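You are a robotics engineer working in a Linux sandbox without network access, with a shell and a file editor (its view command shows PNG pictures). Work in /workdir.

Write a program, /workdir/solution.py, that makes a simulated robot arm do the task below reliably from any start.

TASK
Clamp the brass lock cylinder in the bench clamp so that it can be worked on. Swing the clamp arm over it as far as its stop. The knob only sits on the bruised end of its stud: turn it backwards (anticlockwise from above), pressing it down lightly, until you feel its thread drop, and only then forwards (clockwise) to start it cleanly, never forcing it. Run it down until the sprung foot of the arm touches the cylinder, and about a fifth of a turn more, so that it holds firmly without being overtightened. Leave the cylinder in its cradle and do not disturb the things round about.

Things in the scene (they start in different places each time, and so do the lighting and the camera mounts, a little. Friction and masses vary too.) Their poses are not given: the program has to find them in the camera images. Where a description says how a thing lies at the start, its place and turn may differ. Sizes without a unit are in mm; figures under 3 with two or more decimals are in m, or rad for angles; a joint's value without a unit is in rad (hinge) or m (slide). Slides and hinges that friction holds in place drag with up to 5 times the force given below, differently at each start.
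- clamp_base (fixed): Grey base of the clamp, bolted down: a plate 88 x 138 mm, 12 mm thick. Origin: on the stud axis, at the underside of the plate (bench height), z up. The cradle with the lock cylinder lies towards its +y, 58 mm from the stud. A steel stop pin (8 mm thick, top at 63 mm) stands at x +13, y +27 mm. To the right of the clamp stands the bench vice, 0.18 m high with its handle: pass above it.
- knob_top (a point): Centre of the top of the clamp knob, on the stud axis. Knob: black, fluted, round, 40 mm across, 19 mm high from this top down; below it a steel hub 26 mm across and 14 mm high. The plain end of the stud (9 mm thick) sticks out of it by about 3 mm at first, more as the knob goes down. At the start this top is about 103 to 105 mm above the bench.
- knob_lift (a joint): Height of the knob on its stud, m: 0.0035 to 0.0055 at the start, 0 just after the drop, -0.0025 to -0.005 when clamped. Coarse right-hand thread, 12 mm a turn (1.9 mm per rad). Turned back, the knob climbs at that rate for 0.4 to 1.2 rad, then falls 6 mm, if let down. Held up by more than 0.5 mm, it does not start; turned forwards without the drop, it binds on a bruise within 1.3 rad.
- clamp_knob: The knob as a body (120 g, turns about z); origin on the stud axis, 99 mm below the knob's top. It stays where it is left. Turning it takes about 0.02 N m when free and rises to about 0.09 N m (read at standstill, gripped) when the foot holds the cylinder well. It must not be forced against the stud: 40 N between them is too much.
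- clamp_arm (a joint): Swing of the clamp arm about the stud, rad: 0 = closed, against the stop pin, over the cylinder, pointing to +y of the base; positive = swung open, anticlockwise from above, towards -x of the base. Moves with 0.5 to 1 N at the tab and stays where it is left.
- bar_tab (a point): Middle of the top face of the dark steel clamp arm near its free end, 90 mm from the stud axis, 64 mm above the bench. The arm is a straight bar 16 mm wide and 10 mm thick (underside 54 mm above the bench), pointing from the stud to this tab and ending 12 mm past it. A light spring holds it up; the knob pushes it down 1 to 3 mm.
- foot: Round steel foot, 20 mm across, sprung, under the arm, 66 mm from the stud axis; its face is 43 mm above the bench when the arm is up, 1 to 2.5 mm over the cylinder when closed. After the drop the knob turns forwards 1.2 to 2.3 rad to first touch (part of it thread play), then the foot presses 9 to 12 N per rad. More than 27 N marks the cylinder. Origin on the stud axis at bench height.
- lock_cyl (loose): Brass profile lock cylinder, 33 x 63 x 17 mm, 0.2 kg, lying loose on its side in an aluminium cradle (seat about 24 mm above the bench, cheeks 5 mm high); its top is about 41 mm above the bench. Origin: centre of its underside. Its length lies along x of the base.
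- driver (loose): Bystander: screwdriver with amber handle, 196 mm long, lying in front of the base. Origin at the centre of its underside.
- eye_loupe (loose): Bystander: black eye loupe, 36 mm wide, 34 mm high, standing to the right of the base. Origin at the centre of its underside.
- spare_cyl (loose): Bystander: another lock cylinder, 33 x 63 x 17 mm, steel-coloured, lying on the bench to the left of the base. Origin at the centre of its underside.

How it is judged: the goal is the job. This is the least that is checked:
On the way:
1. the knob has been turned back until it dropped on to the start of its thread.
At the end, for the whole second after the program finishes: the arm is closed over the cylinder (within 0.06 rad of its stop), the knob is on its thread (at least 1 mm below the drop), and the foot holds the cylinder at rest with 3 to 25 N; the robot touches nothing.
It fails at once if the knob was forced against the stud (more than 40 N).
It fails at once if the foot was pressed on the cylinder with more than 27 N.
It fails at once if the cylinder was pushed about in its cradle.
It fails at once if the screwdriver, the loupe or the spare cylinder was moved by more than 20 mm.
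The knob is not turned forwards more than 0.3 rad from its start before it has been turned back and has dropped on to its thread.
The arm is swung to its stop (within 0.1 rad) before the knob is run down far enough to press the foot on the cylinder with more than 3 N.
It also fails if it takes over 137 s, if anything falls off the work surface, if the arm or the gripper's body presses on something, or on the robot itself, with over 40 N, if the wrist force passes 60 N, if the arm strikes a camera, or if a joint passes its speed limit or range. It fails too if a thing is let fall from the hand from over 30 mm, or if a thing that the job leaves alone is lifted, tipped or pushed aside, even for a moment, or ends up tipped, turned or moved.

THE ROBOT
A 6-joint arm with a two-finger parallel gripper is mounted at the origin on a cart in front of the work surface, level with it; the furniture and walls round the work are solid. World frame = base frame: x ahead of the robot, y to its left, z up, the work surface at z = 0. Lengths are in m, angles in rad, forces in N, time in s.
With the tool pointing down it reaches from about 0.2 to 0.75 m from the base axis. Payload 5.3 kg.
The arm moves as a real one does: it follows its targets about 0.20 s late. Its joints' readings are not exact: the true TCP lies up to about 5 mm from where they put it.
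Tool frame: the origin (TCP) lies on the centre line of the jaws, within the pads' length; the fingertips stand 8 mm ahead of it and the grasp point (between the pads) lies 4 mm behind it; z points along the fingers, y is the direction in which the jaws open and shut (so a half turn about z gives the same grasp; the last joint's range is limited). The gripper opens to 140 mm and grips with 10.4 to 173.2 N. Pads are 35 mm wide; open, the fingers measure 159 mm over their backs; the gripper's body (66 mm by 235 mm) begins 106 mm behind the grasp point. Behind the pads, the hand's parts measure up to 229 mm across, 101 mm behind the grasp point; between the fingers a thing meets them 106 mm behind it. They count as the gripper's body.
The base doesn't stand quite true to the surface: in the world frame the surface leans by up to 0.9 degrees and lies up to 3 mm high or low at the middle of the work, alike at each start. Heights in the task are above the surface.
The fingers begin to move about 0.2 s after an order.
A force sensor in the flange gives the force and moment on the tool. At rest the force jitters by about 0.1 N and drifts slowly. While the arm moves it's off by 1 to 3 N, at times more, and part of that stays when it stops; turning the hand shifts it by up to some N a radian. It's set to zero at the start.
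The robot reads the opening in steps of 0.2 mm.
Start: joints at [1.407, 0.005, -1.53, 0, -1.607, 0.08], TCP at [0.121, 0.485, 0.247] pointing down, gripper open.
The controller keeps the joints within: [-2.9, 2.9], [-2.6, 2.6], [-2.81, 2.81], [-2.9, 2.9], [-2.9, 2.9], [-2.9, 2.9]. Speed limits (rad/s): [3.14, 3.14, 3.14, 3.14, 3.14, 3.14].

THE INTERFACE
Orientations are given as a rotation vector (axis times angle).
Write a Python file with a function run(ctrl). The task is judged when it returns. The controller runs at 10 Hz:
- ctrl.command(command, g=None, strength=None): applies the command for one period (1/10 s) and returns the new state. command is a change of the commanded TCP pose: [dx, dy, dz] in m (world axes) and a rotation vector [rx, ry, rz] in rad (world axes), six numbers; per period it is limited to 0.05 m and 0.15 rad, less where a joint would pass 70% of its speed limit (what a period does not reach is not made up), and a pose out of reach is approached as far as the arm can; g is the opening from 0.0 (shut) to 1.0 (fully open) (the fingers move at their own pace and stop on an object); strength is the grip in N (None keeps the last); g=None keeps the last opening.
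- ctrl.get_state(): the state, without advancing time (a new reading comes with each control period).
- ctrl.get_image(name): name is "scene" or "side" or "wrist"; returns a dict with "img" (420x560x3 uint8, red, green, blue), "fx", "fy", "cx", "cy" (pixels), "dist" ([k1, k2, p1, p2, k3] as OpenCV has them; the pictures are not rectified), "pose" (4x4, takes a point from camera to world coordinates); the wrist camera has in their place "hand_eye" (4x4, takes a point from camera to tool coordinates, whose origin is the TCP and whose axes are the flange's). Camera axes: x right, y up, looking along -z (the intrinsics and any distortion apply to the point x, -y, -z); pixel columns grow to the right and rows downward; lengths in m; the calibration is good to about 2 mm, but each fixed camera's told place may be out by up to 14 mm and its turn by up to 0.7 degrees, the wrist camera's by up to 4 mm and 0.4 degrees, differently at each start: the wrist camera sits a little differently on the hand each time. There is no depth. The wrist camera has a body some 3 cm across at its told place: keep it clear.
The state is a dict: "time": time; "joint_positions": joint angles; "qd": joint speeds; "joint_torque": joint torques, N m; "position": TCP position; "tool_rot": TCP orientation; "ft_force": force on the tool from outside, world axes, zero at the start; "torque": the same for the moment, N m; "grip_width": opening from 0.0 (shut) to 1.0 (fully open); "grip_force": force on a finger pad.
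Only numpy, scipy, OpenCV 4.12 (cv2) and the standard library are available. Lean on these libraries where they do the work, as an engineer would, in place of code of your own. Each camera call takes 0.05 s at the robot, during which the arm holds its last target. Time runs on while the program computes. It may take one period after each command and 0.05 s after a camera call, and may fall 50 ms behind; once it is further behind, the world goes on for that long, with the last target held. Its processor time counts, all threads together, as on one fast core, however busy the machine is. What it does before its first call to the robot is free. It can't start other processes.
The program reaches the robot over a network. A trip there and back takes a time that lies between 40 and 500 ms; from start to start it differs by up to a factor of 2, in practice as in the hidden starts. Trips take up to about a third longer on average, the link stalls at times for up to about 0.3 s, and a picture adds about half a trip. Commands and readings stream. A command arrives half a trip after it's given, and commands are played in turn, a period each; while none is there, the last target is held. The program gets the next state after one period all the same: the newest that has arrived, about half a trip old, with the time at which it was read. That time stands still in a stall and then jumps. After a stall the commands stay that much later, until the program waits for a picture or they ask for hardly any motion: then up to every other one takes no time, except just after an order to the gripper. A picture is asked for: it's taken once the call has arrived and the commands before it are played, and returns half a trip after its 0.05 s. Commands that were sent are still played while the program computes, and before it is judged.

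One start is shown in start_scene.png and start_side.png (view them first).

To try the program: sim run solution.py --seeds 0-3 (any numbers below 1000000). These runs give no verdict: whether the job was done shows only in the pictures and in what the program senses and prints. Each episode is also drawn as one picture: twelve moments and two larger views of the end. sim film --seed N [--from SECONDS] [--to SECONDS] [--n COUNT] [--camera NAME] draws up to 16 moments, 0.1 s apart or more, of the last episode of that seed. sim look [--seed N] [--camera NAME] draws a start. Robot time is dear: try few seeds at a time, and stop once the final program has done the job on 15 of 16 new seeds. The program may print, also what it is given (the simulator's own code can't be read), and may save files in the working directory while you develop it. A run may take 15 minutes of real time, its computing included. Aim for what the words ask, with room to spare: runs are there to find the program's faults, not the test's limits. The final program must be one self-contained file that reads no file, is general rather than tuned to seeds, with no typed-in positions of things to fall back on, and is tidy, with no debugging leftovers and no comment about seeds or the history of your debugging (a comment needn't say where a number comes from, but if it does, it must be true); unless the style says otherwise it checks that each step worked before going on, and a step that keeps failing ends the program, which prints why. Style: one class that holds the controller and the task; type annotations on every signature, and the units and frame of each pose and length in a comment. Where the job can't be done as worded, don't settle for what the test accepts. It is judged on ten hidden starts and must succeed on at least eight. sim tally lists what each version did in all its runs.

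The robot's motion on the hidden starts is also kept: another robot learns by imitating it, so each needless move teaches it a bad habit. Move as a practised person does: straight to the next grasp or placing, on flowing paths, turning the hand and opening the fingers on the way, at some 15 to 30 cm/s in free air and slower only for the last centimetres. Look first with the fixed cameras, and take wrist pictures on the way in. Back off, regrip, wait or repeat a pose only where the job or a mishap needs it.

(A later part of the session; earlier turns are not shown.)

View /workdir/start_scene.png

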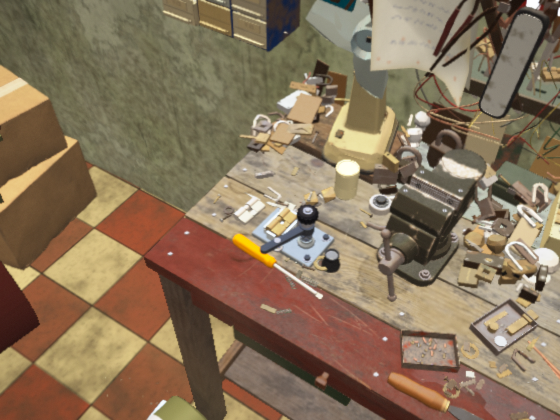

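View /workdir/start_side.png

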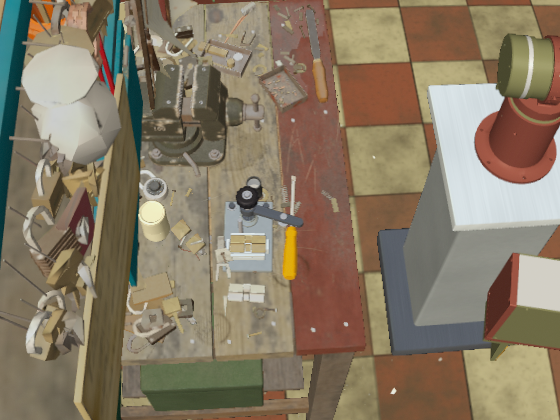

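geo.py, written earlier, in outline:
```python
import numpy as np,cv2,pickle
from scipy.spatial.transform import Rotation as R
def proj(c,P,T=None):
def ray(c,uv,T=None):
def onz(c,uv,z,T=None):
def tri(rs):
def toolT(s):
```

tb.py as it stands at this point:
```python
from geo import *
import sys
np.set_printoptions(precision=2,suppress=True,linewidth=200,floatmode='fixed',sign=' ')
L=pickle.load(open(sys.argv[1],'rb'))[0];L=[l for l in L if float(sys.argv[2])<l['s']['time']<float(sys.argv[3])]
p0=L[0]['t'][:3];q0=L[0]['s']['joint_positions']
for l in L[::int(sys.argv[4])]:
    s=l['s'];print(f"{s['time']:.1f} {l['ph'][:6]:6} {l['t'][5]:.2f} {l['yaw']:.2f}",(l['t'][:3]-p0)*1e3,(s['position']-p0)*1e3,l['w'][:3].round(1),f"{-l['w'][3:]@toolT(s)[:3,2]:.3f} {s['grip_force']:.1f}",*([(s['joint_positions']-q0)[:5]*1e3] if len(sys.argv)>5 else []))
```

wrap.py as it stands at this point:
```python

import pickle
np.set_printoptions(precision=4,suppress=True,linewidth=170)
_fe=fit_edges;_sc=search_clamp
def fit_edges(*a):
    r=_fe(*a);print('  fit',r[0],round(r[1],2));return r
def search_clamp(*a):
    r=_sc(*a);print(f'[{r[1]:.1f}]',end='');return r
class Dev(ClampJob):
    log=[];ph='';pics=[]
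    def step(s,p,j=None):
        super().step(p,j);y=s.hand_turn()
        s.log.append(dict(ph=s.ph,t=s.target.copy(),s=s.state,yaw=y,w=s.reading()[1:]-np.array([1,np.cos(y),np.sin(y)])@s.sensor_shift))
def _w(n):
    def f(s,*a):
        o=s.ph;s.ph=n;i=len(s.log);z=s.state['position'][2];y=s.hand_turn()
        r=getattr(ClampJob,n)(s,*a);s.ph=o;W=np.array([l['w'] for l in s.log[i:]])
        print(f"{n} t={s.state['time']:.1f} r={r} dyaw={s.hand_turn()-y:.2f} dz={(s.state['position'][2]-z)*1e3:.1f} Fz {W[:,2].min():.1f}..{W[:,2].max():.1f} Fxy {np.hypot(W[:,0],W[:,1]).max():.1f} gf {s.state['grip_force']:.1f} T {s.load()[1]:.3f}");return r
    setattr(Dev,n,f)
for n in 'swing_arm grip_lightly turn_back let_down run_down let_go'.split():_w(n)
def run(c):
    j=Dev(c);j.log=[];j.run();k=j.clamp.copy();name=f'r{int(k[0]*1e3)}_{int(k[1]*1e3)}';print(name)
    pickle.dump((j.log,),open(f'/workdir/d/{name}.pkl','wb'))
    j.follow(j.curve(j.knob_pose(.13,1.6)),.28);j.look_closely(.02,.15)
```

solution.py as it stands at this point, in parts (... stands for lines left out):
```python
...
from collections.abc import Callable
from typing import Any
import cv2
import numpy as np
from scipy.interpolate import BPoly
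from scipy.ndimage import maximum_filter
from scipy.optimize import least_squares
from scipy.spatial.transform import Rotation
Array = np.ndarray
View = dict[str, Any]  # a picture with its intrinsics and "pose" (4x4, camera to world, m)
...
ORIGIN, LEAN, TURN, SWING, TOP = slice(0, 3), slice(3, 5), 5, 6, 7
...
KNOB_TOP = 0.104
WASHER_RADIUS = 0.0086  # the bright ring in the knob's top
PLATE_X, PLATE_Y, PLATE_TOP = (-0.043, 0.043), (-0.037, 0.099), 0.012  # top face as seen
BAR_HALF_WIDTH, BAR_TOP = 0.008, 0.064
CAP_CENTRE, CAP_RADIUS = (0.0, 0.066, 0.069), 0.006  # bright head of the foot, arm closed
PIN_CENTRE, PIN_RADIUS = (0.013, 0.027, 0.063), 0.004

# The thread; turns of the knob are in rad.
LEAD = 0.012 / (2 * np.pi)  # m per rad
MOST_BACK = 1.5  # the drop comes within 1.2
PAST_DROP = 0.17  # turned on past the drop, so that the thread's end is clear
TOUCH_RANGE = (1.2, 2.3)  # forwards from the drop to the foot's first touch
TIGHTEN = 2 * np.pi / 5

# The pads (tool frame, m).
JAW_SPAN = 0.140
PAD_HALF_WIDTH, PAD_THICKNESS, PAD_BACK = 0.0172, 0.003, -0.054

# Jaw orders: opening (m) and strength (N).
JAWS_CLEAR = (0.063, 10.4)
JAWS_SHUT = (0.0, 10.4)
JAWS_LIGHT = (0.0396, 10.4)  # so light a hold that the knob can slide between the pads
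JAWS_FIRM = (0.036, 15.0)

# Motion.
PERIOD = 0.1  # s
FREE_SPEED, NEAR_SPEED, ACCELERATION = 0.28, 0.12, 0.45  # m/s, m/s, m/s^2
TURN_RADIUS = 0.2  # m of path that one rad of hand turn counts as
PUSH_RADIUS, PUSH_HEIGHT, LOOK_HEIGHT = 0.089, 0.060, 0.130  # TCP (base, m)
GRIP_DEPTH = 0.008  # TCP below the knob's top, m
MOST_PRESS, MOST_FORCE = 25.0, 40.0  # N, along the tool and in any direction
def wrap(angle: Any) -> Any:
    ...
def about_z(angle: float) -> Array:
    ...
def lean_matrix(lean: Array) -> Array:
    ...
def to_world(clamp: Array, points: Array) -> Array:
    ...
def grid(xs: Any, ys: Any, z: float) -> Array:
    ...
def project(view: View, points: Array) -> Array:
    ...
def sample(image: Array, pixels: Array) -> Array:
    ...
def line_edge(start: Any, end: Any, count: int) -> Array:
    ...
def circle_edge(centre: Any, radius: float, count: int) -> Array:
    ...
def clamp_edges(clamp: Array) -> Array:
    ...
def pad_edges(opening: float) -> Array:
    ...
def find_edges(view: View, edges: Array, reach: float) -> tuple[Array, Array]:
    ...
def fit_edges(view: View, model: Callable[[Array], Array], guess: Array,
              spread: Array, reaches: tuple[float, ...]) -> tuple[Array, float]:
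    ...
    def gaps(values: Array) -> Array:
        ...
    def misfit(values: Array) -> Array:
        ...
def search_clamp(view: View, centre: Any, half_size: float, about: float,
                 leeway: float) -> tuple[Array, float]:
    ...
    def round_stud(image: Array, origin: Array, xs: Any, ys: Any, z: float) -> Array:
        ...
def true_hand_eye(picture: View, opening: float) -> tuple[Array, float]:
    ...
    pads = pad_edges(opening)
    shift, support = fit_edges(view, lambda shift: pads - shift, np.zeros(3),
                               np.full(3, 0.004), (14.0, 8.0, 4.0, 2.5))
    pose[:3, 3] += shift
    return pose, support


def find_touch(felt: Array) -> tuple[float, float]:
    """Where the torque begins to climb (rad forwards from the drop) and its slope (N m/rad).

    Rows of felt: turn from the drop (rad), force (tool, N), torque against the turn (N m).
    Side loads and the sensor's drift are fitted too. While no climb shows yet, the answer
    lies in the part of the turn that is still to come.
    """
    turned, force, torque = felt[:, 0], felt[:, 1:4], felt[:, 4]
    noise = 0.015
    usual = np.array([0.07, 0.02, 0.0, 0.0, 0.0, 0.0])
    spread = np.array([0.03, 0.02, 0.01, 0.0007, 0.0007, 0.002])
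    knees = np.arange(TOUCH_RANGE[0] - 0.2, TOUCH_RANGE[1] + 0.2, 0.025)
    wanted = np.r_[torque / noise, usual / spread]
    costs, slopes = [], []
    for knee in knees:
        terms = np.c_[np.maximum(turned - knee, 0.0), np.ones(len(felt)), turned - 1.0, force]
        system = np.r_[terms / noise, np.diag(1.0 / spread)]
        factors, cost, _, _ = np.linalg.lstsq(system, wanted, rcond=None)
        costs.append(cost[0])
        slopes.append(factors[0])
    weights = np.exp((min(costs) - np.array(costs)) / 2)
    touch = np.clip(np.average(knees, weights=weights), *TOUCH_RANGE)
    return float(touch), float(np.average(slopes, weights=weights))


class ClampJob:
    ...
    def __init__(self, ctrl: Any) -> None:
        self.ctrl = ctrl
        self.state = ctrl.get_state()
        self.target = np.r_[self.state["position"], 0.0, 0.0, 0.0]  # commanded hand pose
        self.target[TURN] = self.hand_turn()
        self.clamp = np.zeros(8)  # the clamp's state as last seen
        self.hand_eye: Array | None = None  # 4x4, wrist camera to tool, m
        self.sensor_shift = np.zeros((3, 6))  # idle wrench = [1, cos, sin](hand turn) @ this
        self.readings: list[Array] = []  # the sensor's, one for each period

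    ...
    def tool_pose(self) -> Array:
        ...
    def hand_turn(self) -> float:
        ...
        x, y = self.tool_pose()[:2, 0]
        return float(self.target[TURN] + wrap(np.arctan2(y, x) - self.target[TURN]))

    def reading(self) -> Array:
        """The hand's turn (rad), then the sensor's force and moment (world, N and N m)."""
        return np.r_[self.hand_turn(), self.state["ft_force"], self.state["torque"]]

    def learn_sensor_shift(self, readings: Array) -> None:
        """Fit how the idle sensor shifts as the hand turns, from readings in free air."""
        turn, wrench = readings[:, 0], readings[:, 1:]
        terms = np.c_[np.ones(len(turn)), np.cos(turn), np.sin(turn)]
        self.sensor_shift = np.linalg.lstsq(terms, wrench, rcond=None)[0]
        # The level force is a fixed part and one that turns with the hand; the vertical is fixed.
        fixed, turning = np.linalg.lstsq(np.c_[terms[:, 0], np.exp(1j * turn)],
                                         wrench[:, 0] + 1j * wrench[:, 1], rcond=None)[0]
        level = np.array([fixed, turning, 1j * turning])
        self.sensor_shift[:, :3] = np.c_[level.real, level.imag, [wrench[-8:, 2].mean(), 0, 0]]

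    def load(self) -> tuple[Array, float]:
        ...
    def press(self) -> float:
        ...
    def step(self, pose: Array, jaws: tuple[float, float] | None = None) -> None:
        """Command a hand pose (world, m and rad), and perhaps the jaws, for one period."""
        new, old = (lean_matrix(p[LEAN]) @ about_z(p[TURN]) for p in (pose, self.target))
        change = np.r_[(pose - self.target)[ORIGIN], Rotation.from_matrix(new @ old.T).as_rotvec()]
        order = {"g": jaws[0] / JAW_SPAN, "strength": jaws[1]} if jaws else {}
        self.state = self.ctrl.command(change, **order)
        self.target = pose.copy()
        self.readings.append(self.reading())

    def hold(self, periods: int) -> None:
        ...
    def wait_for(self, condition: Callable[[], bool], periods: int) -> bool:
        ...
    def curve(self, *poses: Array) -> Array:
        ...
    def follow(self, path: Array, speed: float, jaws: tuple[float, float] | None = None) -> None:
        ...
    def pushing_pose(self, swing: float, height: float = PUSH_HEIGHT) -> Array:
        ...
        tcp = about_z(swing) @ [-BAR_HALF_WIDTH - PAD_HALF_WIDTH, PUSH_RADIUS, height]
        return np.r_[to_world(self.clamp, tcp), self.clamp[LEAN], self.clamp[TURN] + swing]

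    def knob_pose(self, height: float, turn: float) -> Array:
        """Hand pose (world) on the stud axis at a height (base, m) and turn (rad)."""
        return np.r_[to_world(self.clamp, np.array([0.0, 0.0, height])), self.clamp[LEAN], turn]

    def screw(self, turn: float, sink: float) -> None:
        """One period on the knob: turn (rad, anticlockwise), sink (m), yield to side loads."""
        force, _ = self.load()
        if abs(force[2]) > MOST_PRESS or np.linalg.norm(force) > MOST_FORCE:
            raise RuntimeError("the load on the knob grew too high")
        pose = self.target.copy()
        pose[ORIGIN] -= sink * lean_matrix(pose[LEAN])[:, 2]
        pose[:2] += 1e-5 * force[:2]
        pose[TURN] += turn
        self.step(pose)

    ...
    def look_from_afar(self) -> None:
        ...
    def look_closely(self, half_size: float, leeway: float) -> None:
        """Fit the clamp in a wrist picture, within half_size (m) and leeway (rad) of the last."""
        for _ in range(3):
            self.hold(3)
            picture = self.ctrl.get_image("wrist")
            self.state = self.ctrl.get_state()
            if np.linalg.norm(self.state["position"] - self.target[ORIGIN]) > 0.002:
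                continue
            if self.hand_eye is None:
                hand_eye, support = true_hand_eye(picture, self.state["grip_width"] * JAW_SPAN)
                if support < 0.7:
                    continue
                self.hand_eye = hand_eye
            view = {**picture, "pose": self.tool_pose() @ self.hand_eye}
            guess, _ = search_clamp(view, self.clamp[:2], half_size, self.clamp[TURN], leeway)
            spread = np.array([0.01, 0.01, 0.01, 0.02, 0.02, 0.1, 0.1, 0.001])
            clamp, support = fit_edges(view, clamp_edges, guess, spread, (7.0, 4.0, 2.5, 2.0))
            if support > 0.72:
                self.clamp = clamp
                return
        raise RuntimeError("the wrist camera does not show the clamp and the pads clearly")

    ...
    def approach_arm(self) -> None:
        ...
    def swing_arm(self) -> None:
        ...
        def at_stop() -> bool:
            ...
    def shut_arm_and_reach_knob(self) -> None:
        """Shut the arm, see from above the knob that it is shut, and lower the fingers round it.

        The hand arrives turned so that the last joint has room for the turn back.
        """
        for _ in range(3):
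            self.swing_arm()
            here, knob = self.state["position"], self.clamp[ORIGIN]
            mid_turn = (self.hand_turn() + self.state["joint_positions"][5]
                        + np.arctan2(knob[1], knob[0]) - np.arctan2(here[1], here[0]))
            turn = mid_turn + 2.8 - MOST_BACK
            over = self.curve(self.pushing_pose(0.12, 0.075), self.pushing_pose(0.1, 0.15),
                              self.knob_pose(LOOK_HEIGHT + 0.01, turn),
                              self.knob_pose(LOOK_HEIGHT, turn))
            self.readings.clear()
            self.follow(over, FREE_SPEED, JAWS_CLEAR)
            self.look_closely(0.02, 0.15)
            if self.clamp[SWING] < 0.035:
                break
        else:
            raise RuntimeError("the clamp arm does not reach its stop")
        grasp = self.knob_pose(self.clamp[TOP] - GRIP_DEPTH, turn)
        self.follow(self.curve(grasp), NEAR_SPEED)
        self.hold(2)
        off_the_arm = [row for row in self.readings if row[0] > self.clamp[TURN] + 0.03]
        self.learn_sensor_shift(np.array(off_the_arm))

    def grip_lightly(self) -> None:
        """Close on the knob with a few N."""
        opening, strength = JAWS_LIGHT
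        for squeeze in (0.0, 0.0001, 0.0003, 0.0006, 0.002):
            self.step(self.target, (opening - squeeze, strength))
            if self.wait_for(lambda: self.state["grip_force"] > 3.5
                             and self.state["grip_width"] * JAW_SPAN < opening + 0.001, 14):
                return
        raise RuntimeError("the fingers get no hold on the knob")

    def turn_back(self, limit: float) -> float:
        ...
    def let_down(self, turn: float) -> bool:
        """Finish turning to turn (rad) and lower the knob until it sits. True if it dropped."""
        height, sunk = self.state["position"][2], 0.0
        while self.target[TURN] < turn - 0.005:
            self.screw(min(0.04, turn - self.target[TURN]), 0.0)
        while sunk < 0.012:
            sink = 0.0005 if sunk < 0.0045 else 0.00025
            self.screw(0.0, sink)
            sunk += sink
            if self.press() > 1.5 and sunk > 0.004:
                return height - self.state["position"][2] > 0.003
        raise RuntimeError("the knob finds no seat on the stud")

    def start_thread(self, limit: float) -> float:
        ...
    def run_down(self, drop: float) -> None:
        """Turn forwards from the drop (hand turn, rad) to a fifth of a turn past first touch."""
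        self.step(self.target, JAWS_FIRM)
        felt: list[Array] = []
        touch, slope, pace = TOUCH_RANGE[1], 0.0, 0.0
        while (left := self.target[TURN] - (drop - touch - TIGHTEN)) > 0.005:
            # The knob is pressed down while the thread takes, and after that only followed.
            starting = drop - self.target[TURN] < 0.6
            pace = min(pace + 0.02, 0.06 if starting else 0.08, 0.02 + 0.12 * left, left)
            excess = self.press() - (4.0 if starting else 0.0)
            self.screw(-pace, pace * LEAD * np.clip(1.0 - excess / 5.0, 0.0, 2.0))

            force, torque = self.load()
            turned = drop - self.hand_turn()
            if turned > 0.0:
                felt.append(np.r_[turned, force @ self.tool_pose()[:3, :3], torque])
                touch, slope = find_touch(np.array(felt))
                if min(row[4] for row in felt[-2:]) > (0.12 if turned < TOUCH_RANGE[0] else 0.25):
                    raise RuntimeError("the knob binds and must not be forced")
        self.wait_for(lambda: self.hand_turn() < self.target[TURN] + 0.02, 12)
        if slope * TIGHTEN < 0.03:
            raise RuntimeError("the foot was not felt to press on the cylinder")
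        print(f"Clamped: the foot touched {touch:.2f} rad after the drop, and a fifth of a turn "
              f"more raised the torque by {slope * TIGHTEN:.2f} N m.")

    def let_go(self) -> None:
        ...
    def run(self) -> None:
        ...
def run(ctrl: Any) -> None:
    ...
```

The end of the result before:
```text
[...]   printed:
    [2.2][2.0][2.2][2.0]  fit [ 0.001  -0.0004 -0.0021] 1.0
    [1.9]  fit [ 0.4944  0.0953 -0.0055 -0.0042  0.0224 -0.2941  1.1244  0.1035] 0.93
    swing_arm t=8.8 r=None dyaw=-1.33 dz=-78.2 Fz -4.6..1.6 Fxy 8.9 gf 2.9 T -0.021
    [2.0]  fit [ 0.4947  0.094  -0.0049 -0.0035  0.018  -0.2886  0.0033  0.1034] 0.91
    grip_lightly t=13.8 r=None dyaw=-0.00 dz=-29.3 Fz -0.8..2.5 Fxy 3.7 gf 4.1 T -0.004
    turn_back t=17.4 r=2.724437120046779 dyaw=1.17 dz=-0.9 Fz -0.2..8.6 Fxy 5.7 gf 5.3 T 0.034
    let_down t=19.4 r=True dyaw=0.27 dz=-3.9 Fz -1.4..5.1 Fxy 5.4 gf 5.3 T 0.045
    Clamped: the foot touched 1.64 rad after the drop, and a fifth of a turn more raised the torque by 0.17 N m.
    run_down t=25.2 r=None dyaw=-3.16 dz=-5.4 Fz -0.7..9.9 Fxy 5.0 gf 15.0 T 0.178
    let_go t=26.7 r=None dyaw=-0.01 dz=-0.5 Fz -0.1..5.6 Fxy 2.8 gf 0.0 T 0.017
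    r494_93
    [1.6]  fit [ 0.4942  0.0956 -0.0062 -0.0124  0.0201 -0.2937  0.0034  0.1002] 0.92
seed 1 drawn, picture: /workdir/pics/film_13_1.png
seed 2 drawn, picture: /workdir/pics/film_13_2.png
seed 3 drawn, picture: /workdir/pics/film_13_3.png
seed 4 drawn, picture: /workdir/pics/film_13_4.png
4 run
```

```bash
cd /workdir; cat > kn.py <<'E'
from geo import *
import sys
cols=[]
for n in sys.argv[1:]:
    L=pickle.load(open(f'd/{n}.pkl','rb'))[0]
    i=[l['ph'] for l in L].index('grip_lightly');L=L[i-8:]
    t=[l['s']['time'] for l in L];T=np.array([l['t'] for l in L]);P=np.array([l['s']['position'] for l in L]);W=np.array([l['w'] for l in L]);z0=T[8,2]
    plot([(n,[T[:,5],[l['yaw'] for l in L]]),('z',np.clip([(T[:,2]-z0)*1e3,(P[:,2]-z0)*1e3],-20,3)),('err',(P-T[:,:3]).T.clip(-.004,.004)*1e3),('Fxy',W[:,:2].T),('Fz',W[:,2]),('Tz',[-l['w'][3:]@toolT(l['s'])[:3,2] for l in L])],t,'d/pl.png',W=950,H=135)
    cols.append(cv2.imread('d/pl.png'))
if len(cols)%2:cols.append(cols[0]*0)
cv2.imwrite('d/pl.png',np.vstack([np.hstack(cols[i:i+2]) for i in range(0,len(cols),2)]))
E
python3 kn.py r487_151 r483_93 r471_85 r494_93; python3 tb.py d/r487_151.pkl 10.8 13 1;python3 tb.py d/r483_93.pkl 6.6 9 1
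```

View /workdir/d/pl.png

```text
10.8        1.67 1.67 [ 0.00  0.00  0.00] [-0.08  0.72  7.69] [ 1.40  1.70 -0.40] -0.028 0.0
10.9        1.67 1.67 [ 0.15 -0.46 -8.99] [-0.03  0.66  7.70] [ 1.20  1.70 -0.20] -0.011 0.0
11.0        1.67 1.67 [  0.31  -0.93 -17.98] [ 0.00  0.63  7.70] [ 1.50  2.10 -0.00] -0.007 0.0
11.1        1.67 1.67 [  0.40  -1.20 -23.37] [ 0.24  0.69  7.65] [ 1.40  1.90 -0.20] -0.020 0.0
11.2        1.67 1.67 [  0.43  -1.30 -25.17] [ 1.53  1.17  7.31] [ 0.70  1.40 -0.00] -0.020 0.0
11.3        1.67 1.67 [  0.43  -1.30 -25.17] [ 3.65  1.87  4.70] [ 1.40  3.00  1.60] -0.001 0.0
11.4        1.67 1.67 [  0.43  -1.30 -25.17] [ 2.93  1.06 -2.97] [ 0.80  1.20  0.10] -0.029 0.0
11.5 grip_l 1.67 1.67 [  0.43  -1.30 -25.17] [  1.86   0.15 -11.64] [ 0.20 -1.00 -0.10] -0.004 0.0
11.6 grip_l 1.67 1.67 [  0.43  -1.30 -25.17] [  1.17  -0.47 -17.84] [-0.10 -0.70 -0.70] -0.007 0.0
11.7 grip_l 1.67 1.67 [  0.43  -1.30 -25.17] [  0.81  -0.85 -22.01] [ 0.30 -0.50 -0.60] -0.005 0.0
11.8 grip_l 1.67 1.67 [  0.43  -1.30 -25.17] [  0.73  -0.97 -23.58] [ 0.00 -0.40  0.20] -0.006 0.0
11.9 grip_l 1.67 1.67 [  0.43  -1.30 -25.17] [  0.73  -0.99 -24.17] [ 0.30 -0.60  0.20] -0.005 0.0
12.0 grip_l 1.67 1.67 [  0.43  -1.30 -25.17] [  0.70  -1.01 -24.41] [ 0.50 -0.60  0.30] 0.001 0.0
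12.1 grip_l 1.67 1.67 [  0.43  -1.30 -25.17] [  0.66  -1.02 -24.51] [ 0.50 -0.70  0.10] 0.004 0.0
12.2 grip_l 1.67 1.67 [  0.43  -1.30 -25.17] [ -0.30  -1.27 -25.12] [-17.80  -0.60  13.00] 0.001 9.0
12.3 turn_b 1.71 1.67 [  0.26  -1.30 -25.17] [ -0.46  -1.32 -25.24] [-18.70  -0.40  14.20] -0.011 9.6
12.4 turn_b 1.75 1.67 [  0.07  -1.31 -25.17] [ -0.47  -1.33 -25.26] [-19.00  -0.50  14.40] 0.000 9.7
12.5 turn_b 1.79 1.67 [ -0.12  -1.31 -25.17] [ -0.48  -1.33 -25.26] [-19.00  -0.60  14.20] 0.001 9.7
12.6 turn_b 1.83 1.67 [ -0.31  -1.32 -25.17] [ -0.48  -1.33 -25.26] [-19.00  -0.50  14.70] -0.010 9.7
12.7 turn_b 1.87 1.68 [ -0.50  -1.32 -25.17] [ -0.48  -1.32 -25.27] [-18.90   0.00  14.50] -0.028 9.5
12.8 turn_b 1.91 1.70 [ -0.69  -1.32 -25.17] [ -0.51  -1.30 -25.32] [-16.70   2.10  12.70] -0.074 8.4
12.9 turn_b 1.95 1.74 [ -0.86  -1.30 -25.17] [ -0.57  -1.38 -25.44] [-12.70   1.80   9.80] -0.066 6.5
6.7 swing_ 0.06 0.34 [ 0.00  0.00  0.00] [-27.58 -17.15  -3.86] [-3.70 -1.40 -0.80] -0.018 0.7
6.8 swing_ 0.00 0.28 [ 5.28  1.68 -0.08] [-22.96 -14.05  -3.92] [-2.80 -0.50 -0.10] 0.005 0.7
6.8 swing_ -0.06 0.22 [10.66  3.04 -0.17] [-18.13 -11.22  -3.97] [-3.20 -0.80  0.40] 0.014 0.7
7.0 swing_ -0.12 0.16 [16.10  4.07 -0.26] [-12.66  -8.44  -4.04] [-3.50 -0.40  0.20] -0.007 0.7
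7.1 swing_ -0.18 0.10 [21.60  4.77 -0.35] [-7.48 -5.97 -4.12] [-3.50 -1.10 -0.20] -0.019 0.7
7.2 swing_ -0.23 0.04 [26.61  5.13 -0.44] [-2.71 -3.72 -4.22] [-2.90 -2.20  0.70] -0.044 0.6
7.2 swing_ -0.26 -0.01 [29.53  5.21 -0.49] [ 2.53 -1.20 -4.33] [-4.30 -2.40  0.20] -0.052 0.6
7.3 swing_ -0.28 -0.07 [30.80  5.22 -0.51] [ 7.88  1.19 -4.43] [-4.70 -1.40 -0.10] -0.042 0.6
7.5 swing_ -0.28 -0.13 [30.80  5.22 -0.51] [13.83  2.81 -4.54] [-4.00 -1.80 -0.10] -0.047 0.6
7.6 swing_ -0.28 -0.19 [30.80  5.22 -0.51] [19.02  3.75 -4.64] [-3.80 -1.80  0.40] -0.056 0.6
7.7 swing_ -0.28 -0.22 [30.80  5.22 -0.51] [22.86  4.25 -4.73] [-4.20 -2.00  0.00] -0.045 0.6
7.8 swing_ -0.28 -0.25 [30.80  5.22 -0.51] [26.43  4.82 -4.30] [-4.90 -1.50 -1.40] -0.044 0.6
7.9 swing_ -0.28 -0.27 [30.80  5.22 -0.51] [27.64  5.10 -3.61] [-10.20   0.70  -5.40] -0.010 3.5
8.0        -0.27 -0.27 [ 29.85   5.14   0.71] [27.69  5.26 -3.55] [-10.50  -0.70  -4.60] -0.031 3.7
8.1        -0.24 -0.28 [ 27.30   4.78   5.79] [27.72  5.30 -3.56] [-11.10  -0.80  -4.10] -0.042 3.9
8.2        -0.18 -0.28 [ 24.64   3.45  15.63] [27.74  5.32 -3.56] [-11.10  -0.40  -4.20] -0.045 4.0
8.3        -0.11 -0.28 [ 23.11   0.52  26.91] [27.72  5.31 -3.55] [-10.60  -0.40  -4.40] -0.028 3.7
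8.3        -0.02 -0.27 [22.52 -3.92 37.44] [27.58  5.23 -3.51] [-7.30  0.50 -3.70] -0.008 2.3
8.4        0.10 -0.25 [22.57 -9.74 46.81] [26.99  4.89 -1.95] [-1.60 -1.30 -2.10] -0.026 0.0
8.6        0.23 -0.21 [ 23.07 -16.67  54.79] [ 25.44   4.19   5.67] [-2.10 -1.10 -1.50] -0.039 0.0
8.7        0.37 -0.15 [ 23.78 -23.81  60.88] [ 23.92   2.53  14.95] [-1.90 -0.40 -1.20] -0.034 0.0
8.8        0.50 -0.08 [ 24.61 -31.02  65.52] [23.03 -0.30 24.17] [-1.60 -0.70 -1.30] -0.031 0.0
8.9        0.64 0.02 [ 25.50 -38.27  69.04] [22.63 -5.16 34.75] [-2.60 -1.10 -0.30] -0.041 0.0
9.0        0.77 0.14 [ 26.43 -45.53  71.65] [ 22.77 -10.91  43.51] [-2.80 -1.00 -0.50] -0.043 0.0
```

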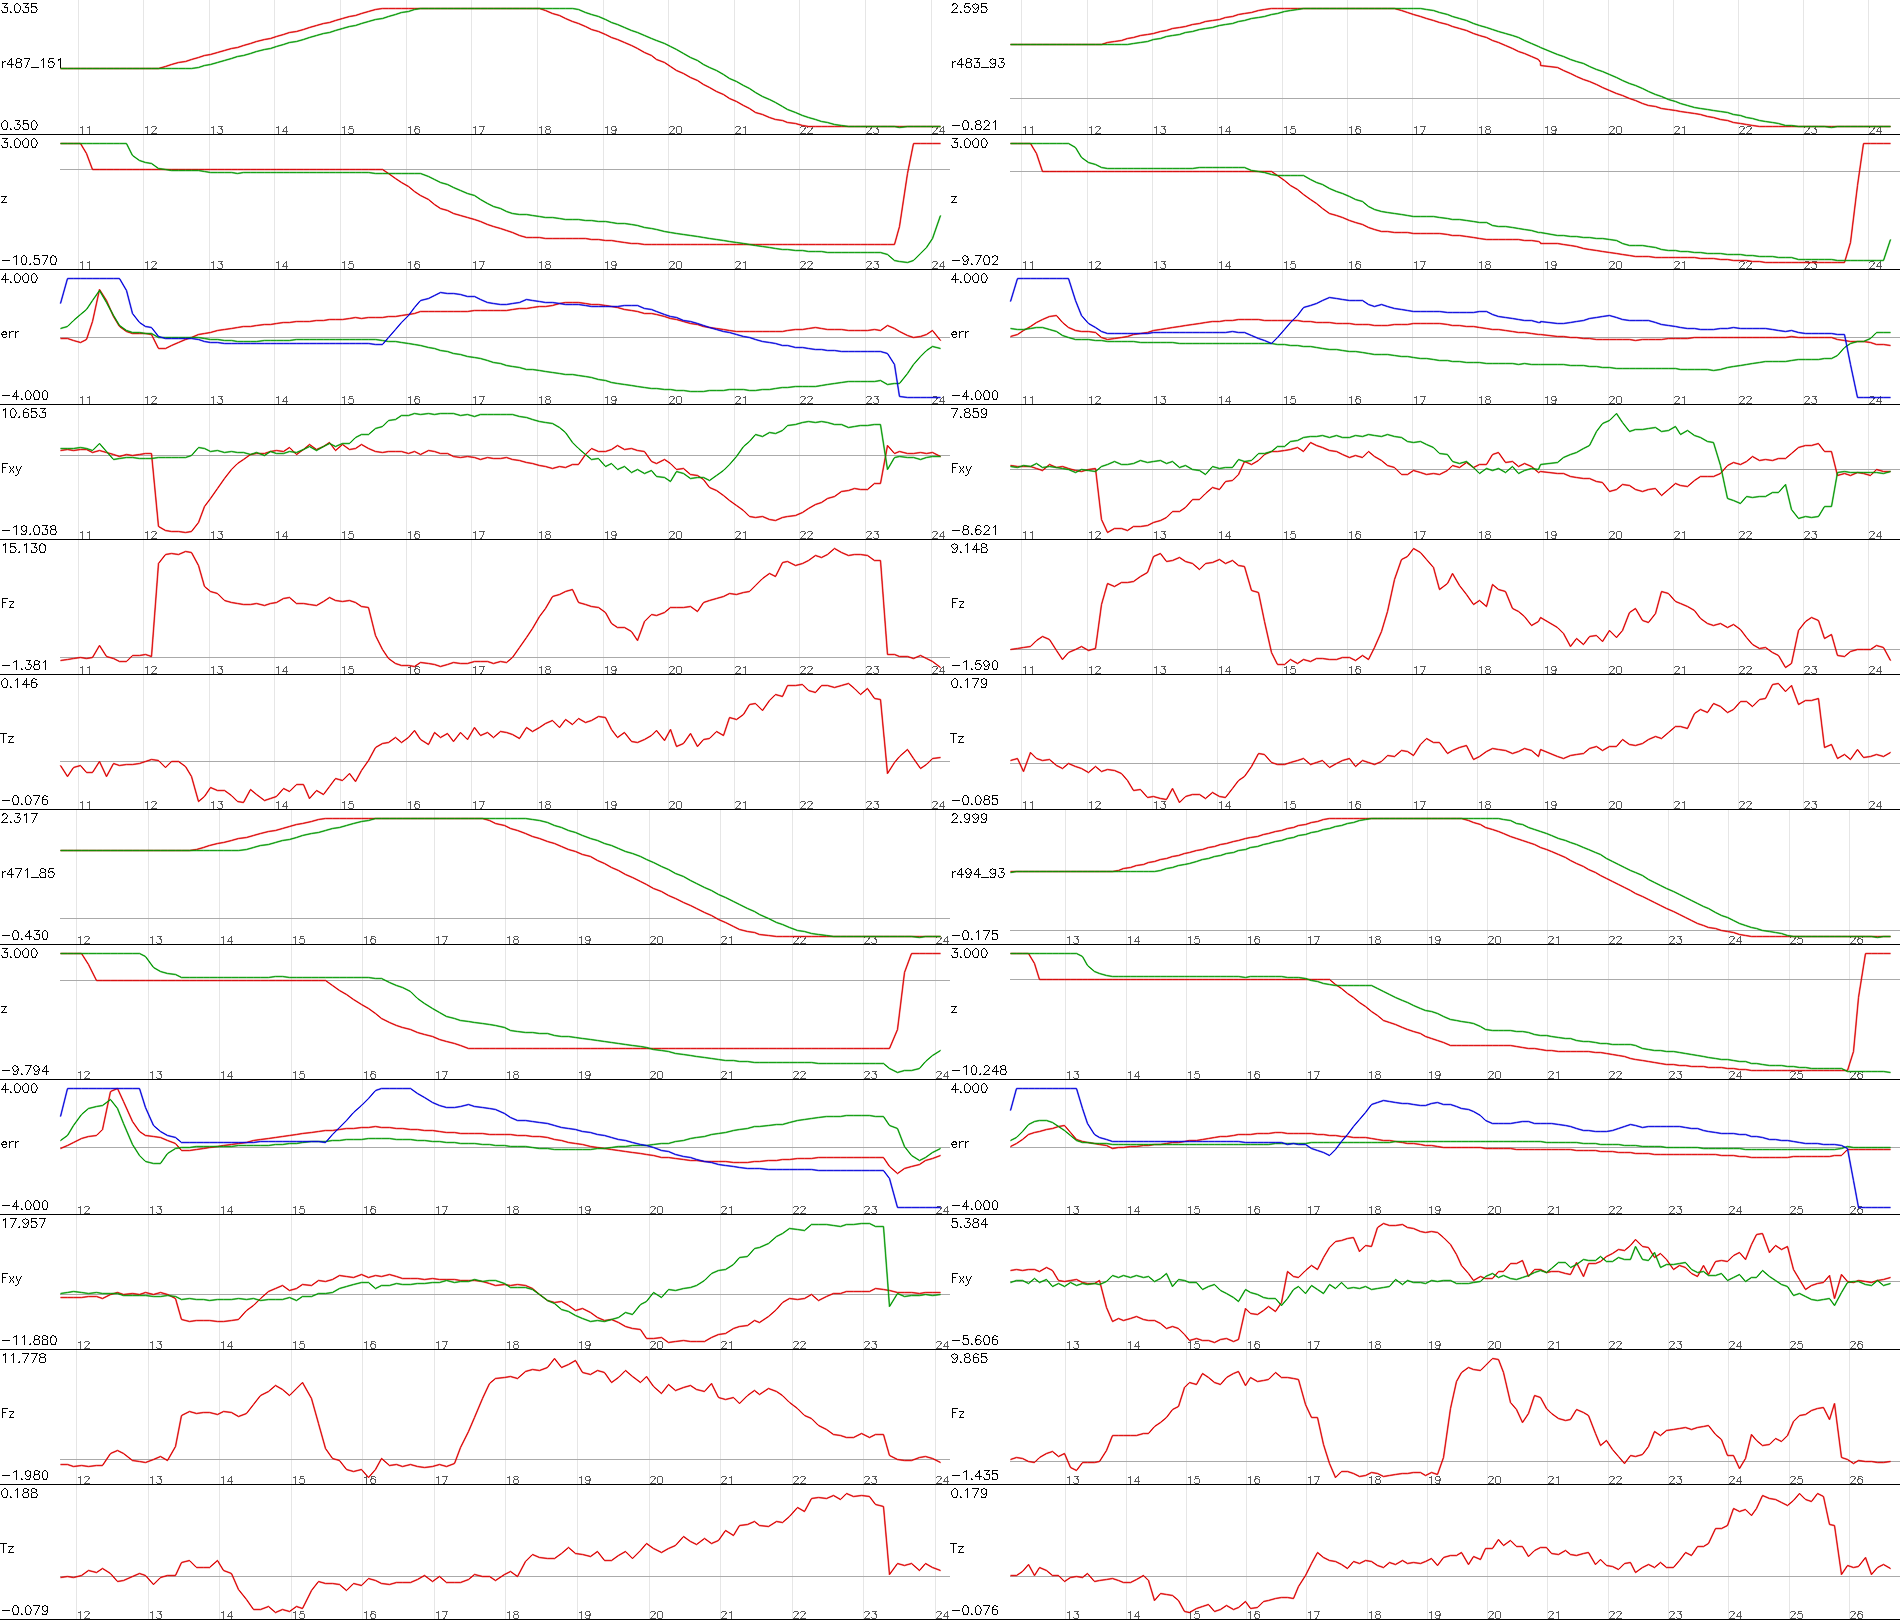

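```bash
cd /workdir; python3 tb.py d/r487_151.pkl 9.3 10.9 1; cat > an.py <<'E'
from geo import *
np.set_printoptions(precision=4,suppress=True,linewidth=170)
def fit(S,name,sel=None):
    t=np.array([s['time'] for s in S]);y=np.unwrap([np.arctan2(*toolT(s)[[1,0],0]) for s in S])
    v=np.array([s['qd'][0]-s['qd'][5] for s in S]);a=np.gradient(v)/.1
    tz=np.array([-s['torque']@toolT(s)[:3,2] for s in S])
    A=np.c_[y*0+1,np.cos(y),np.sin(y),v,a]
    if sel is not None:A,tz=A[sel],tz[sel]
    c=np.linalg.lstsq(A,tz,rcond=None)[0];print(name,c,np.sqrt(np.diag(np.linalg.inv(A.T@A)))[3:]*.008,(tz-A@c).std())
for i in range(3):fit([s for c,s in pickle.load(open(f'd/p{i}.pkl','rb'))[0]],i)
for n in 'e0 e1 r487_151 r483_93 r471_85 r494_93'.split():
    L=pickle.load(open(f'd/{n}.pkl','rb'))[0];S=[l['s'] for l in L]
    fit(S,n,np.array([s['grip_force']<.01 for s in S]))
E
python3 an.py
```

```text
9.3        1.57 0.91 [ 0.00  0.00  0.00] [-25.26  41.43 -11.22] [-2.50 -0.40  0.10] 0.021 0.0
9.4        1.63 1.05 [ 2.04 -3.17 -1.36] [-19.99  33.92  -6.51] [-1.60  0.20 -0.30] 0.012 0.0
9.5        1.66 1.18 [ 3.25 -5.08 -2.90] [-15.04  27.16  -2.83] [-1.20  0.20 -0.00] 0.008 0.0
9.6        1.67 1.31 [ 3.59 -5.65 -4.31] [-9.53 19.71  0.08] [-0.20 -0.40  1.00] 0.019 0.0
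9.7        1.67 1.41 [ 3.59 -5.65 -4.31] [-5.72 14.05  0.60] [ 0.50  0.40  0.40] 0.007 0.0
9.8        1.67 1.51 [ 3.59 -5.65 -4.31] [-2.43  8.38  0.12] [ 1.40  1.20  0.50] 0.005 0.0
9.9        1.67 1.58 [ 3.59 -5.65 -4.31] [-0.64  4.22 -0.90] [ 0.90  1.30 -0.00] 0.008 0.0
10.7        1.67 1.67 [ 3.62 -5.75 -6.11] [ 3.53 -5.17 -3.81] [ 1.30  1.70 -0.40] -0.008 0.0
10.8        1.67 1.67 [  3.71  -6.02 -11.51] [ 3.64 -5.31 -3.81] [ 1.40  1.70 -0.40] -0.028 0.0
0 [-0.075  -0.0049  0.078  -0.0001 -0.0009] [0.0015 0.002 ] 0.007351106538292782
1 [-0.0825  0.0567  0.0784 -0.0034  0.0005] [0.0015 0.002 ] 0.00773348518828818
2 [-0.0032 -0.035   0.011   0.0002 -0.0009] [0.0015 0.002 ] 0.008072629306229139
e0 [-0.0741 -0.0083  0.0766  0.0024 -0.002 ] [0.0015 0.0012] 0.007454065612115187
e1 [-0.0758 -0.0039  0.0769 -0.0001 -0.0024] [0.0018 0.0013] 0.007248001463349726
r487_151 [-0.0906  0.0566  0.0826  0.0054 -0.0013] [0.0023 0.0012] 0.007951350678267612
r483_93 [-0.0027 -0.0274  0.0086  0.0014 -0.0036] [0.0023 0.0013] 0.007200056587610875
r471_85 [-0.0017 -0.0154  0.0078 -0.0015 -0.0007] [0.0024 0.001 ] 0.007761811054718634
r494_93 [-0.0406 -0.0044  0.0464  0.0016 -0.0013] [0.0019 0.001 ] 0.008830531745667959
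```

```bash
cd /workdir; python3 - <<'E'
s=open('solution.py').read()
def between(a,b,new):
    global s
    i=s.index(a);j=s.index(b,i);s=s[:i]+new+s[j:]
def rep(a,b):
    global s
    assert a in s,a;s=s.replace(a,b)
between("def find_touch","    weights = np.exp",'''def harmonics(angles: Array) -> Array:
    """Rows of 1, cos and sin for angles (rad)."""
    return np.c_[np.ones(len(angles)), np.cos(angles), np.sin(angles)]


def find_touch(felt: Array, idle: Array) -> tuple[float, float]:
    """Where the torque begins to climb (rad forwards from the drop) and its slope (N m/rad).

    Rows of felt: turn from the drop (rad), force (tool, N), torque against the turn (N m).
    Side loads are fitted too, and so is the sensor's zero, which is sure only near the turns
    in idle (rad from the drop). While no climb shows, the answer lies in the turn still to come.
    """
    turned, force, torque = felt[:, 0], felt[:, 1:4], felt[:, 4]
    noise = 0.012
    # Unknowns: slope, free-running torque, lever of each force, three terms of the zero.
    usual = np.array([0.09, 0.02, 0.0, 0.0, 0.002, 0.0, 0.0, 0.0])
    spread = np.array([0.03, 0.01, 0.001, 0.001, 0.002, 0.05, 0.05, 0.05])
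    known = np.r_[np.diag(1.0 / spread), np.c_[np.zeros((len(idle), 5)), harmonics(idle) / noise]]
    wanted = np.r_[torque / noise, usual / spread, np.zeros(len(idle))]
    knees = np.arange(TOUCH_RANGE[0] - 0.2, TOUCH_RANGE[1] + 0.2, 0.025)
    costs, slopes = [], []
    for knee in knees:
        terms = np.c_[np.maximum(turned - knee, 0.0), np.ones(len(felt)), force, harmonics(turned)]
        factors, cost, _, _ = np.linalg.lstsq(np.r_[terms / noise, known], wanted, rcond=None)
        costs.append(cost[0])
        slopes.append(factors[0])
''')
rep("self.readings: list[Array] = []  # the sensor's, one for each period","self.idle_readings: list[Array] = []  # taken while the fingers touched nothing")
rep("        self.readings.append(self.reading())\n","        if self.state[\"grip_force\"] < 0.01:\n            self.idle_readings.append(self.reading())\n")
rep("def learn_sensor_shift(self, readings: Array)","def learn_sensor_shift(self)")
rep("        turn, wrench = readings[:, 0]","        readings = np.array(self.idle_readings)\n        turn, wrench = readings[:, 0]")
rep("np.c_[np.ones(len(turn)), np.cos(turn), np.sin(turn)]","harmonics(turn)")
rep("[wrench[-8:, 2].mean(), 0, 0]","[np.median(wrench[-9:, 2]), 0, 0]")
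rep("            self.readings.clear()\n","")
between("        off_the_arm =","\n    def grip_lightly","")
rep("14):\n                return","14):\n                self.learn_sensor_shift()\n                return")
rep('''"""Close on the knob with a few N."""''','''"""Close on the knob with a few N, and zero the sensor by what it read until then."""''')
rep("self.hold(3)\n            picture","self.hold(5)\n            picture")
rep("(0.036, 15.0)","(0.036, 12.0)")
between("        self.step(self.target, JAWS_FIRM)","            force, torque = self.load()",'''        felt: list[Array] = []
        idle = drop - np.array(self.idle_readings)[:, 0]
        touch, slope, pace, started = TOUCH_RANGE[1], 0.0, 0.0, False
        while (left := self.target[TURN] - (drop - touch - TIGHTEN)) > 0.005:
            # Until the thread has taken, the knob is held lightly and pressed down;
            # after that it is held firmly and only followed.
            jaws = None
            if not started and drop - self.target[TURN] > THREAD_START:
                started, jaws = True, JAWS_FIRM
            pace = min(pace + 0.02, 0.08 if started else 0.06, 0.02 + 0.12 * left, left)
            excess = self.press() - (0.0 if started else 3.0)
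            self.screw(-pace, pace * LEAD * np.clip(1.0 - excess / 4.0, -1.0, 2.0), jaws)

''')
rep("TOUCH_RANGE = (","THREAD_START = 0.8  # forwards from the drop until the thread has surely taken\nTOUCH_RANGE = (")
rep("def screw(self, turn: float, sink: float)","def screw(self, turn: float, sink: float, jaws: tuple[float, float] | None = None)")
rep("        pose[TURN] += turn\n        self.step(pose)","        pose[TURN] += turn\n        self.step(pose, jaws)")
rep("find_touch(np.array(felt))","find_touch(np.array(felt), idle)")
rep("(0.12 if turned < TOUCH_RANGE[0] else 0.25)","(0.16 if turned < TOUCH_RANGE[0] else 0.26)")
rep("sink = 0.0005 if sunk < 0.0045 else 0.00025","sink = 0.0005 if sunk < 0.0045 else 0.0002")
open('solution.py','w').write(s)
w=open('wrap.py').read()
w=w[:w.index("    pickle.dump")]+'''    j.follow(j.curve(j.knob_pose(.135,k[5]+np.pi/2)),.28)
    P=lambda z:np.r_[to_world(k,np.array([-.15,.02,z])),k[3:5],k[5]+np.pi/2]
    j.follow(j.curve(P(.14),P(.14),P(.065)),.28);j.hold(8);im=c.get_image('wrist');j.state=c.get_state()
    pickle.dump((j.log,{**im,'pose':j.tool_pose()@j.hand_eye},k,FT[-1:],VW),open(f'/workdir/d/{name}.pkl','wb'))
FT=[];VW=[];_ft=find_touch
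def find_touch(*a):
    FT.append(a);return _ft(*a)
'''
w=w.replace("r=_fe(*a);","r=_fe(*a);VW.append((a[0],r[0]));")
open('wrap.py','w').write(w)
E
rm d/r4*; cat solution.py wrap.py > dev.py; (cat dev.py; echo "
def _x(s): raise RuntimeError('reference picture only')
Dev.grip_lightly=_x") > ref.py; sim run ref.py --seeds 3 | tail -5; mv d/r4*.pkl d/ref.pkl; sim run dev.py --seeds 1-4
```

```text
    let_go t=13.7 r=None dyaw=0.00 dz=-30.3 Fz -0.7..0.3 Fxy 1.3 gf 0.0 T 0.001
    Stopped: reference picture only.
    r470_87
seed 3 drawn, picture: /workdir/pics/film_14_3.png
1 run
seed 1: ran (31.31 s, 0.31 s of it while the program computed)
  peaks (forces smoothed over 0.04 s; joint_speed as a share of its limit): {'wrist_N': 13.95, 'joint_speed': 0.5}
  printed:
    [2.6][2.3][2.6][2.4]  fit [0.0032 0.0024 0.0008] 1.0
    [2.0]  fit [ 0.4856  0.1533 -0.007  -0.0033  0.022   0.201   1.0336  0.1041] 0.9
    swing_arm t=8.1 r=None dyaw=-1.22 dz=-79.8 Fz -1.2..1.9 Fxy 15.7 gf 4.3 T -0.060
    [2.2]  fit [ 0.4866  0.1525 -0.006  -0.0037  0.0188  0.2018 -0.0036  0.1044] 0.92
    grip_lightly t=12.6 r=None dyaw=0.00 dz=-22.3 Fz -0.3..7.2 Fxy 8.6 gf 5.0 T -0.012
    turn_back t=16.1 r=2.846274387029503 dyaw=1.17 dz=-0.9 Fz 0.9..8.6 Fxy 11.3 gf 5.5 T 0.073
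    let_down t=18.1 r=True dyaw=0.23 dz=-4.1 Fz -1.6..1.9 Fxy 4.9 gf 5.4 T 0.055
    Clamped: the foot touched 1.59 rad after the drop, and a fifth of a turn more raised the torque by 0.16 N m.
    run_down t=23.7 r=None dyaw=-3.06 dz=-4.3 Fz -1.1..8.4 Fxy 6.4 gf 12.0 T 0.183
    let_go t=25.1 r=None dyaw=-0.02 dz=1.7 Fz -1.3..0.6 Fxy 5.1 gf 0.0 T 0.012
    r486_152
seed 2: ran (30.51 s, 0.28 s of it while the program computed)
  peaks (forces smoothed over 0.04 s; joint_speed as a share of its limit): {'wrist_N': 12.63, 'joint_speed': 0.48}
  printed:
    [2.7][2.4][2.7][2.4]  fit [ 0.0045 -0.0009 -0.0001] 1.0
    [2.3]  fit [ 0.483   0.0937 -0.0052  0.0034  0.0168 -0.2476  1.2314  0.1041] 0.92
    swing_arm t=8.1 r=None dyaw=-1.41 dz=-78.4 Fz -4.9..1.2 Fxy 9.0 gf 3.1 T -0.005
    [2.7]  fit [ 0.4828  0.0942 -0.0063  0.0076  0.0158 -0.247  -0.002   0.1046] 0.94
    grip_lightly t=12.7 r=None dyaw=-0.00 dz=-17.8 Fz -0.8..4.3 Fxy 4.8 gf 4.5 T 0.011
    turn_back t=15.3 r=2.405303985046575 dyaw=0.85 dz=-0.9 Fz 1.3..8.5 Fxy 8.9 gf 5.5 T -0.003
    let_down t=17.4 r=True dyaw=0.19 dz=-4.3 Fz -1.4..3.8 Fxy 4.8 gf 5.6 T -0.025
    Clamped: the foot touched 1.75 rad after the drop, and a fifth of a turn more raised the torque by 0.10 N m.
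    run_down t=23.0 r=None dyaw=-3.19 dz=-4.7 Fz -0.8..9.3 Fxy 6.7 gf 12.0 T 0.113
    let_go t=24.3 r=None dyaw=-0.01 dz=0.4 Fz -1.3..5.6 Fxy 3.2 gf 0.0 T -0.006
    r482_94
seed 3: ran (31.17 s, 0.33 s of it while the program computed)
  peaks (forces smoothed over 0.04 s; joint_speed as a share of its limit): {'wrist_N': 12.84, 'joint_speed': 0.48}
  printed:
    [2.6][2.2][2.6][2.2]  fit [ 0.0014 -0.0004  0.0019] 1.0
    [2.5]  fit [ 0.4713  0.0879 -0.0076 -0.0027  0.0259  0.0467  0.9402  0.1056] 0.95
    swing_arm t=8.8 r=None dyaw=-1.12 dz=-79.6 Fz -3.0..1.0 Fxy 9.0 gf 3.7 T -0.029
    [2.4]  fit [ 0.4709  0.0877 -0.0074  0.      0.0249  0.0485 -0.0048  0.1058] 0.95
    grip_lightly t=14.0 r=None dyaw=0.00 dz=-30.7 Fz -0.7..2.3 Fxy 3.9 gf 5.3 T -0.001
    turn_back t=15.9 r=2.026806289869141 dyaw=0.47 dz=-0.0 Fz 0.9..8.4 Fxy 5.9 gf 5.4 T -0.007
    let_down t=17.7 r=True dyaw=0.29 dz=-4.6 Fz -1.9..1.6 Fxy 5.5 gf 5.4 T -0.010
    Clamped: the foot touched 1.27 rad after the drop, and a fifth of a turn more raised the torque by 0.08 N m.
    run_down t=22.9 r=None dyaw=-2.80 dz=-4.4 Fz 0.3..9.0 Fxy 7.5 gf 12.0 T 0.142
    let_go t=24.4 r=None dyaw=-0.01 dz=0.1 Fz -0.1..2.0 Fxy 6.5 gf 0.0 T 0.012
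    r470_87
seed 4: ran (32.69 s, 0.27 s of it while the program computed)
  peaks (forces smoothed over 0.04 s; joint_speed as a share of its limit): {'wrist_N': 17.27, 'joint_speed': 0.48}
  printed:
    [2.2][2.0][2.2][2.0]  fit [ 0.001  -0.0004 -0.0021] 1.0
    [1.9]  fit [ 0.4944  0.0954 -0.0052 -0.0034  0.0224 -0.295   1.1248  0.1034] 0.94
    swing_arm t=8.9 r=None dyaw=-1.33 dz=-77.8 Fz -4.4..1.8 Fxy 9.1 gf 2.7 T -0.024
    [1.8]  fit [ 0.4943  0.0952 -0.0051 -0.0011  0.0195 -0.2926  0.0032  0.1033] 0.92
    grip_lightly t=14.1 r=None dyaw=-0.00 dz=-29.6 Fz -0.1..2.8 Fxy 2.0 gf 4.2 T 0.006
    turn_back t=17.8 r=2.763776915145416 dyaw=1.21 dz=-1.5 Fz -0.1..9.1 Fxy 10.2 gf 5.5 T 0.008
    let_down t=20.0 r=True dyaw=0.27 dz=-3.9 Fz -2.2..2.3 Fxy 5.3 gf 5.5 T 0.013
    Clamped: the foot touched 1.32 rad after the drop, and a fifth of a turn more raised the torque by 0.11 N m.
    run_down t=25.2 r=None dyaw=-2.84 dz=-3.8 Fz -6.0..8.3 Fxy 16.5 gf 12.0 T 0.128
    let_go t=26.7 r=None dyaw=-0.02 dz=-3.2 Fz -6.2..0.2 Fxy 12.4 gf 0.0 T 0.004
    r494_95
seed 1 drawn, picture: /workdir/pics/film_18_1.png
seed 2 drawn, picture: /workdir/pics/film_18_2.png
seed 3 drawn, picture: /workdir/pics/film_18_3.png
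seed 4 drawn, picture: /workdir/pics/film_18_4.png
4 run
```

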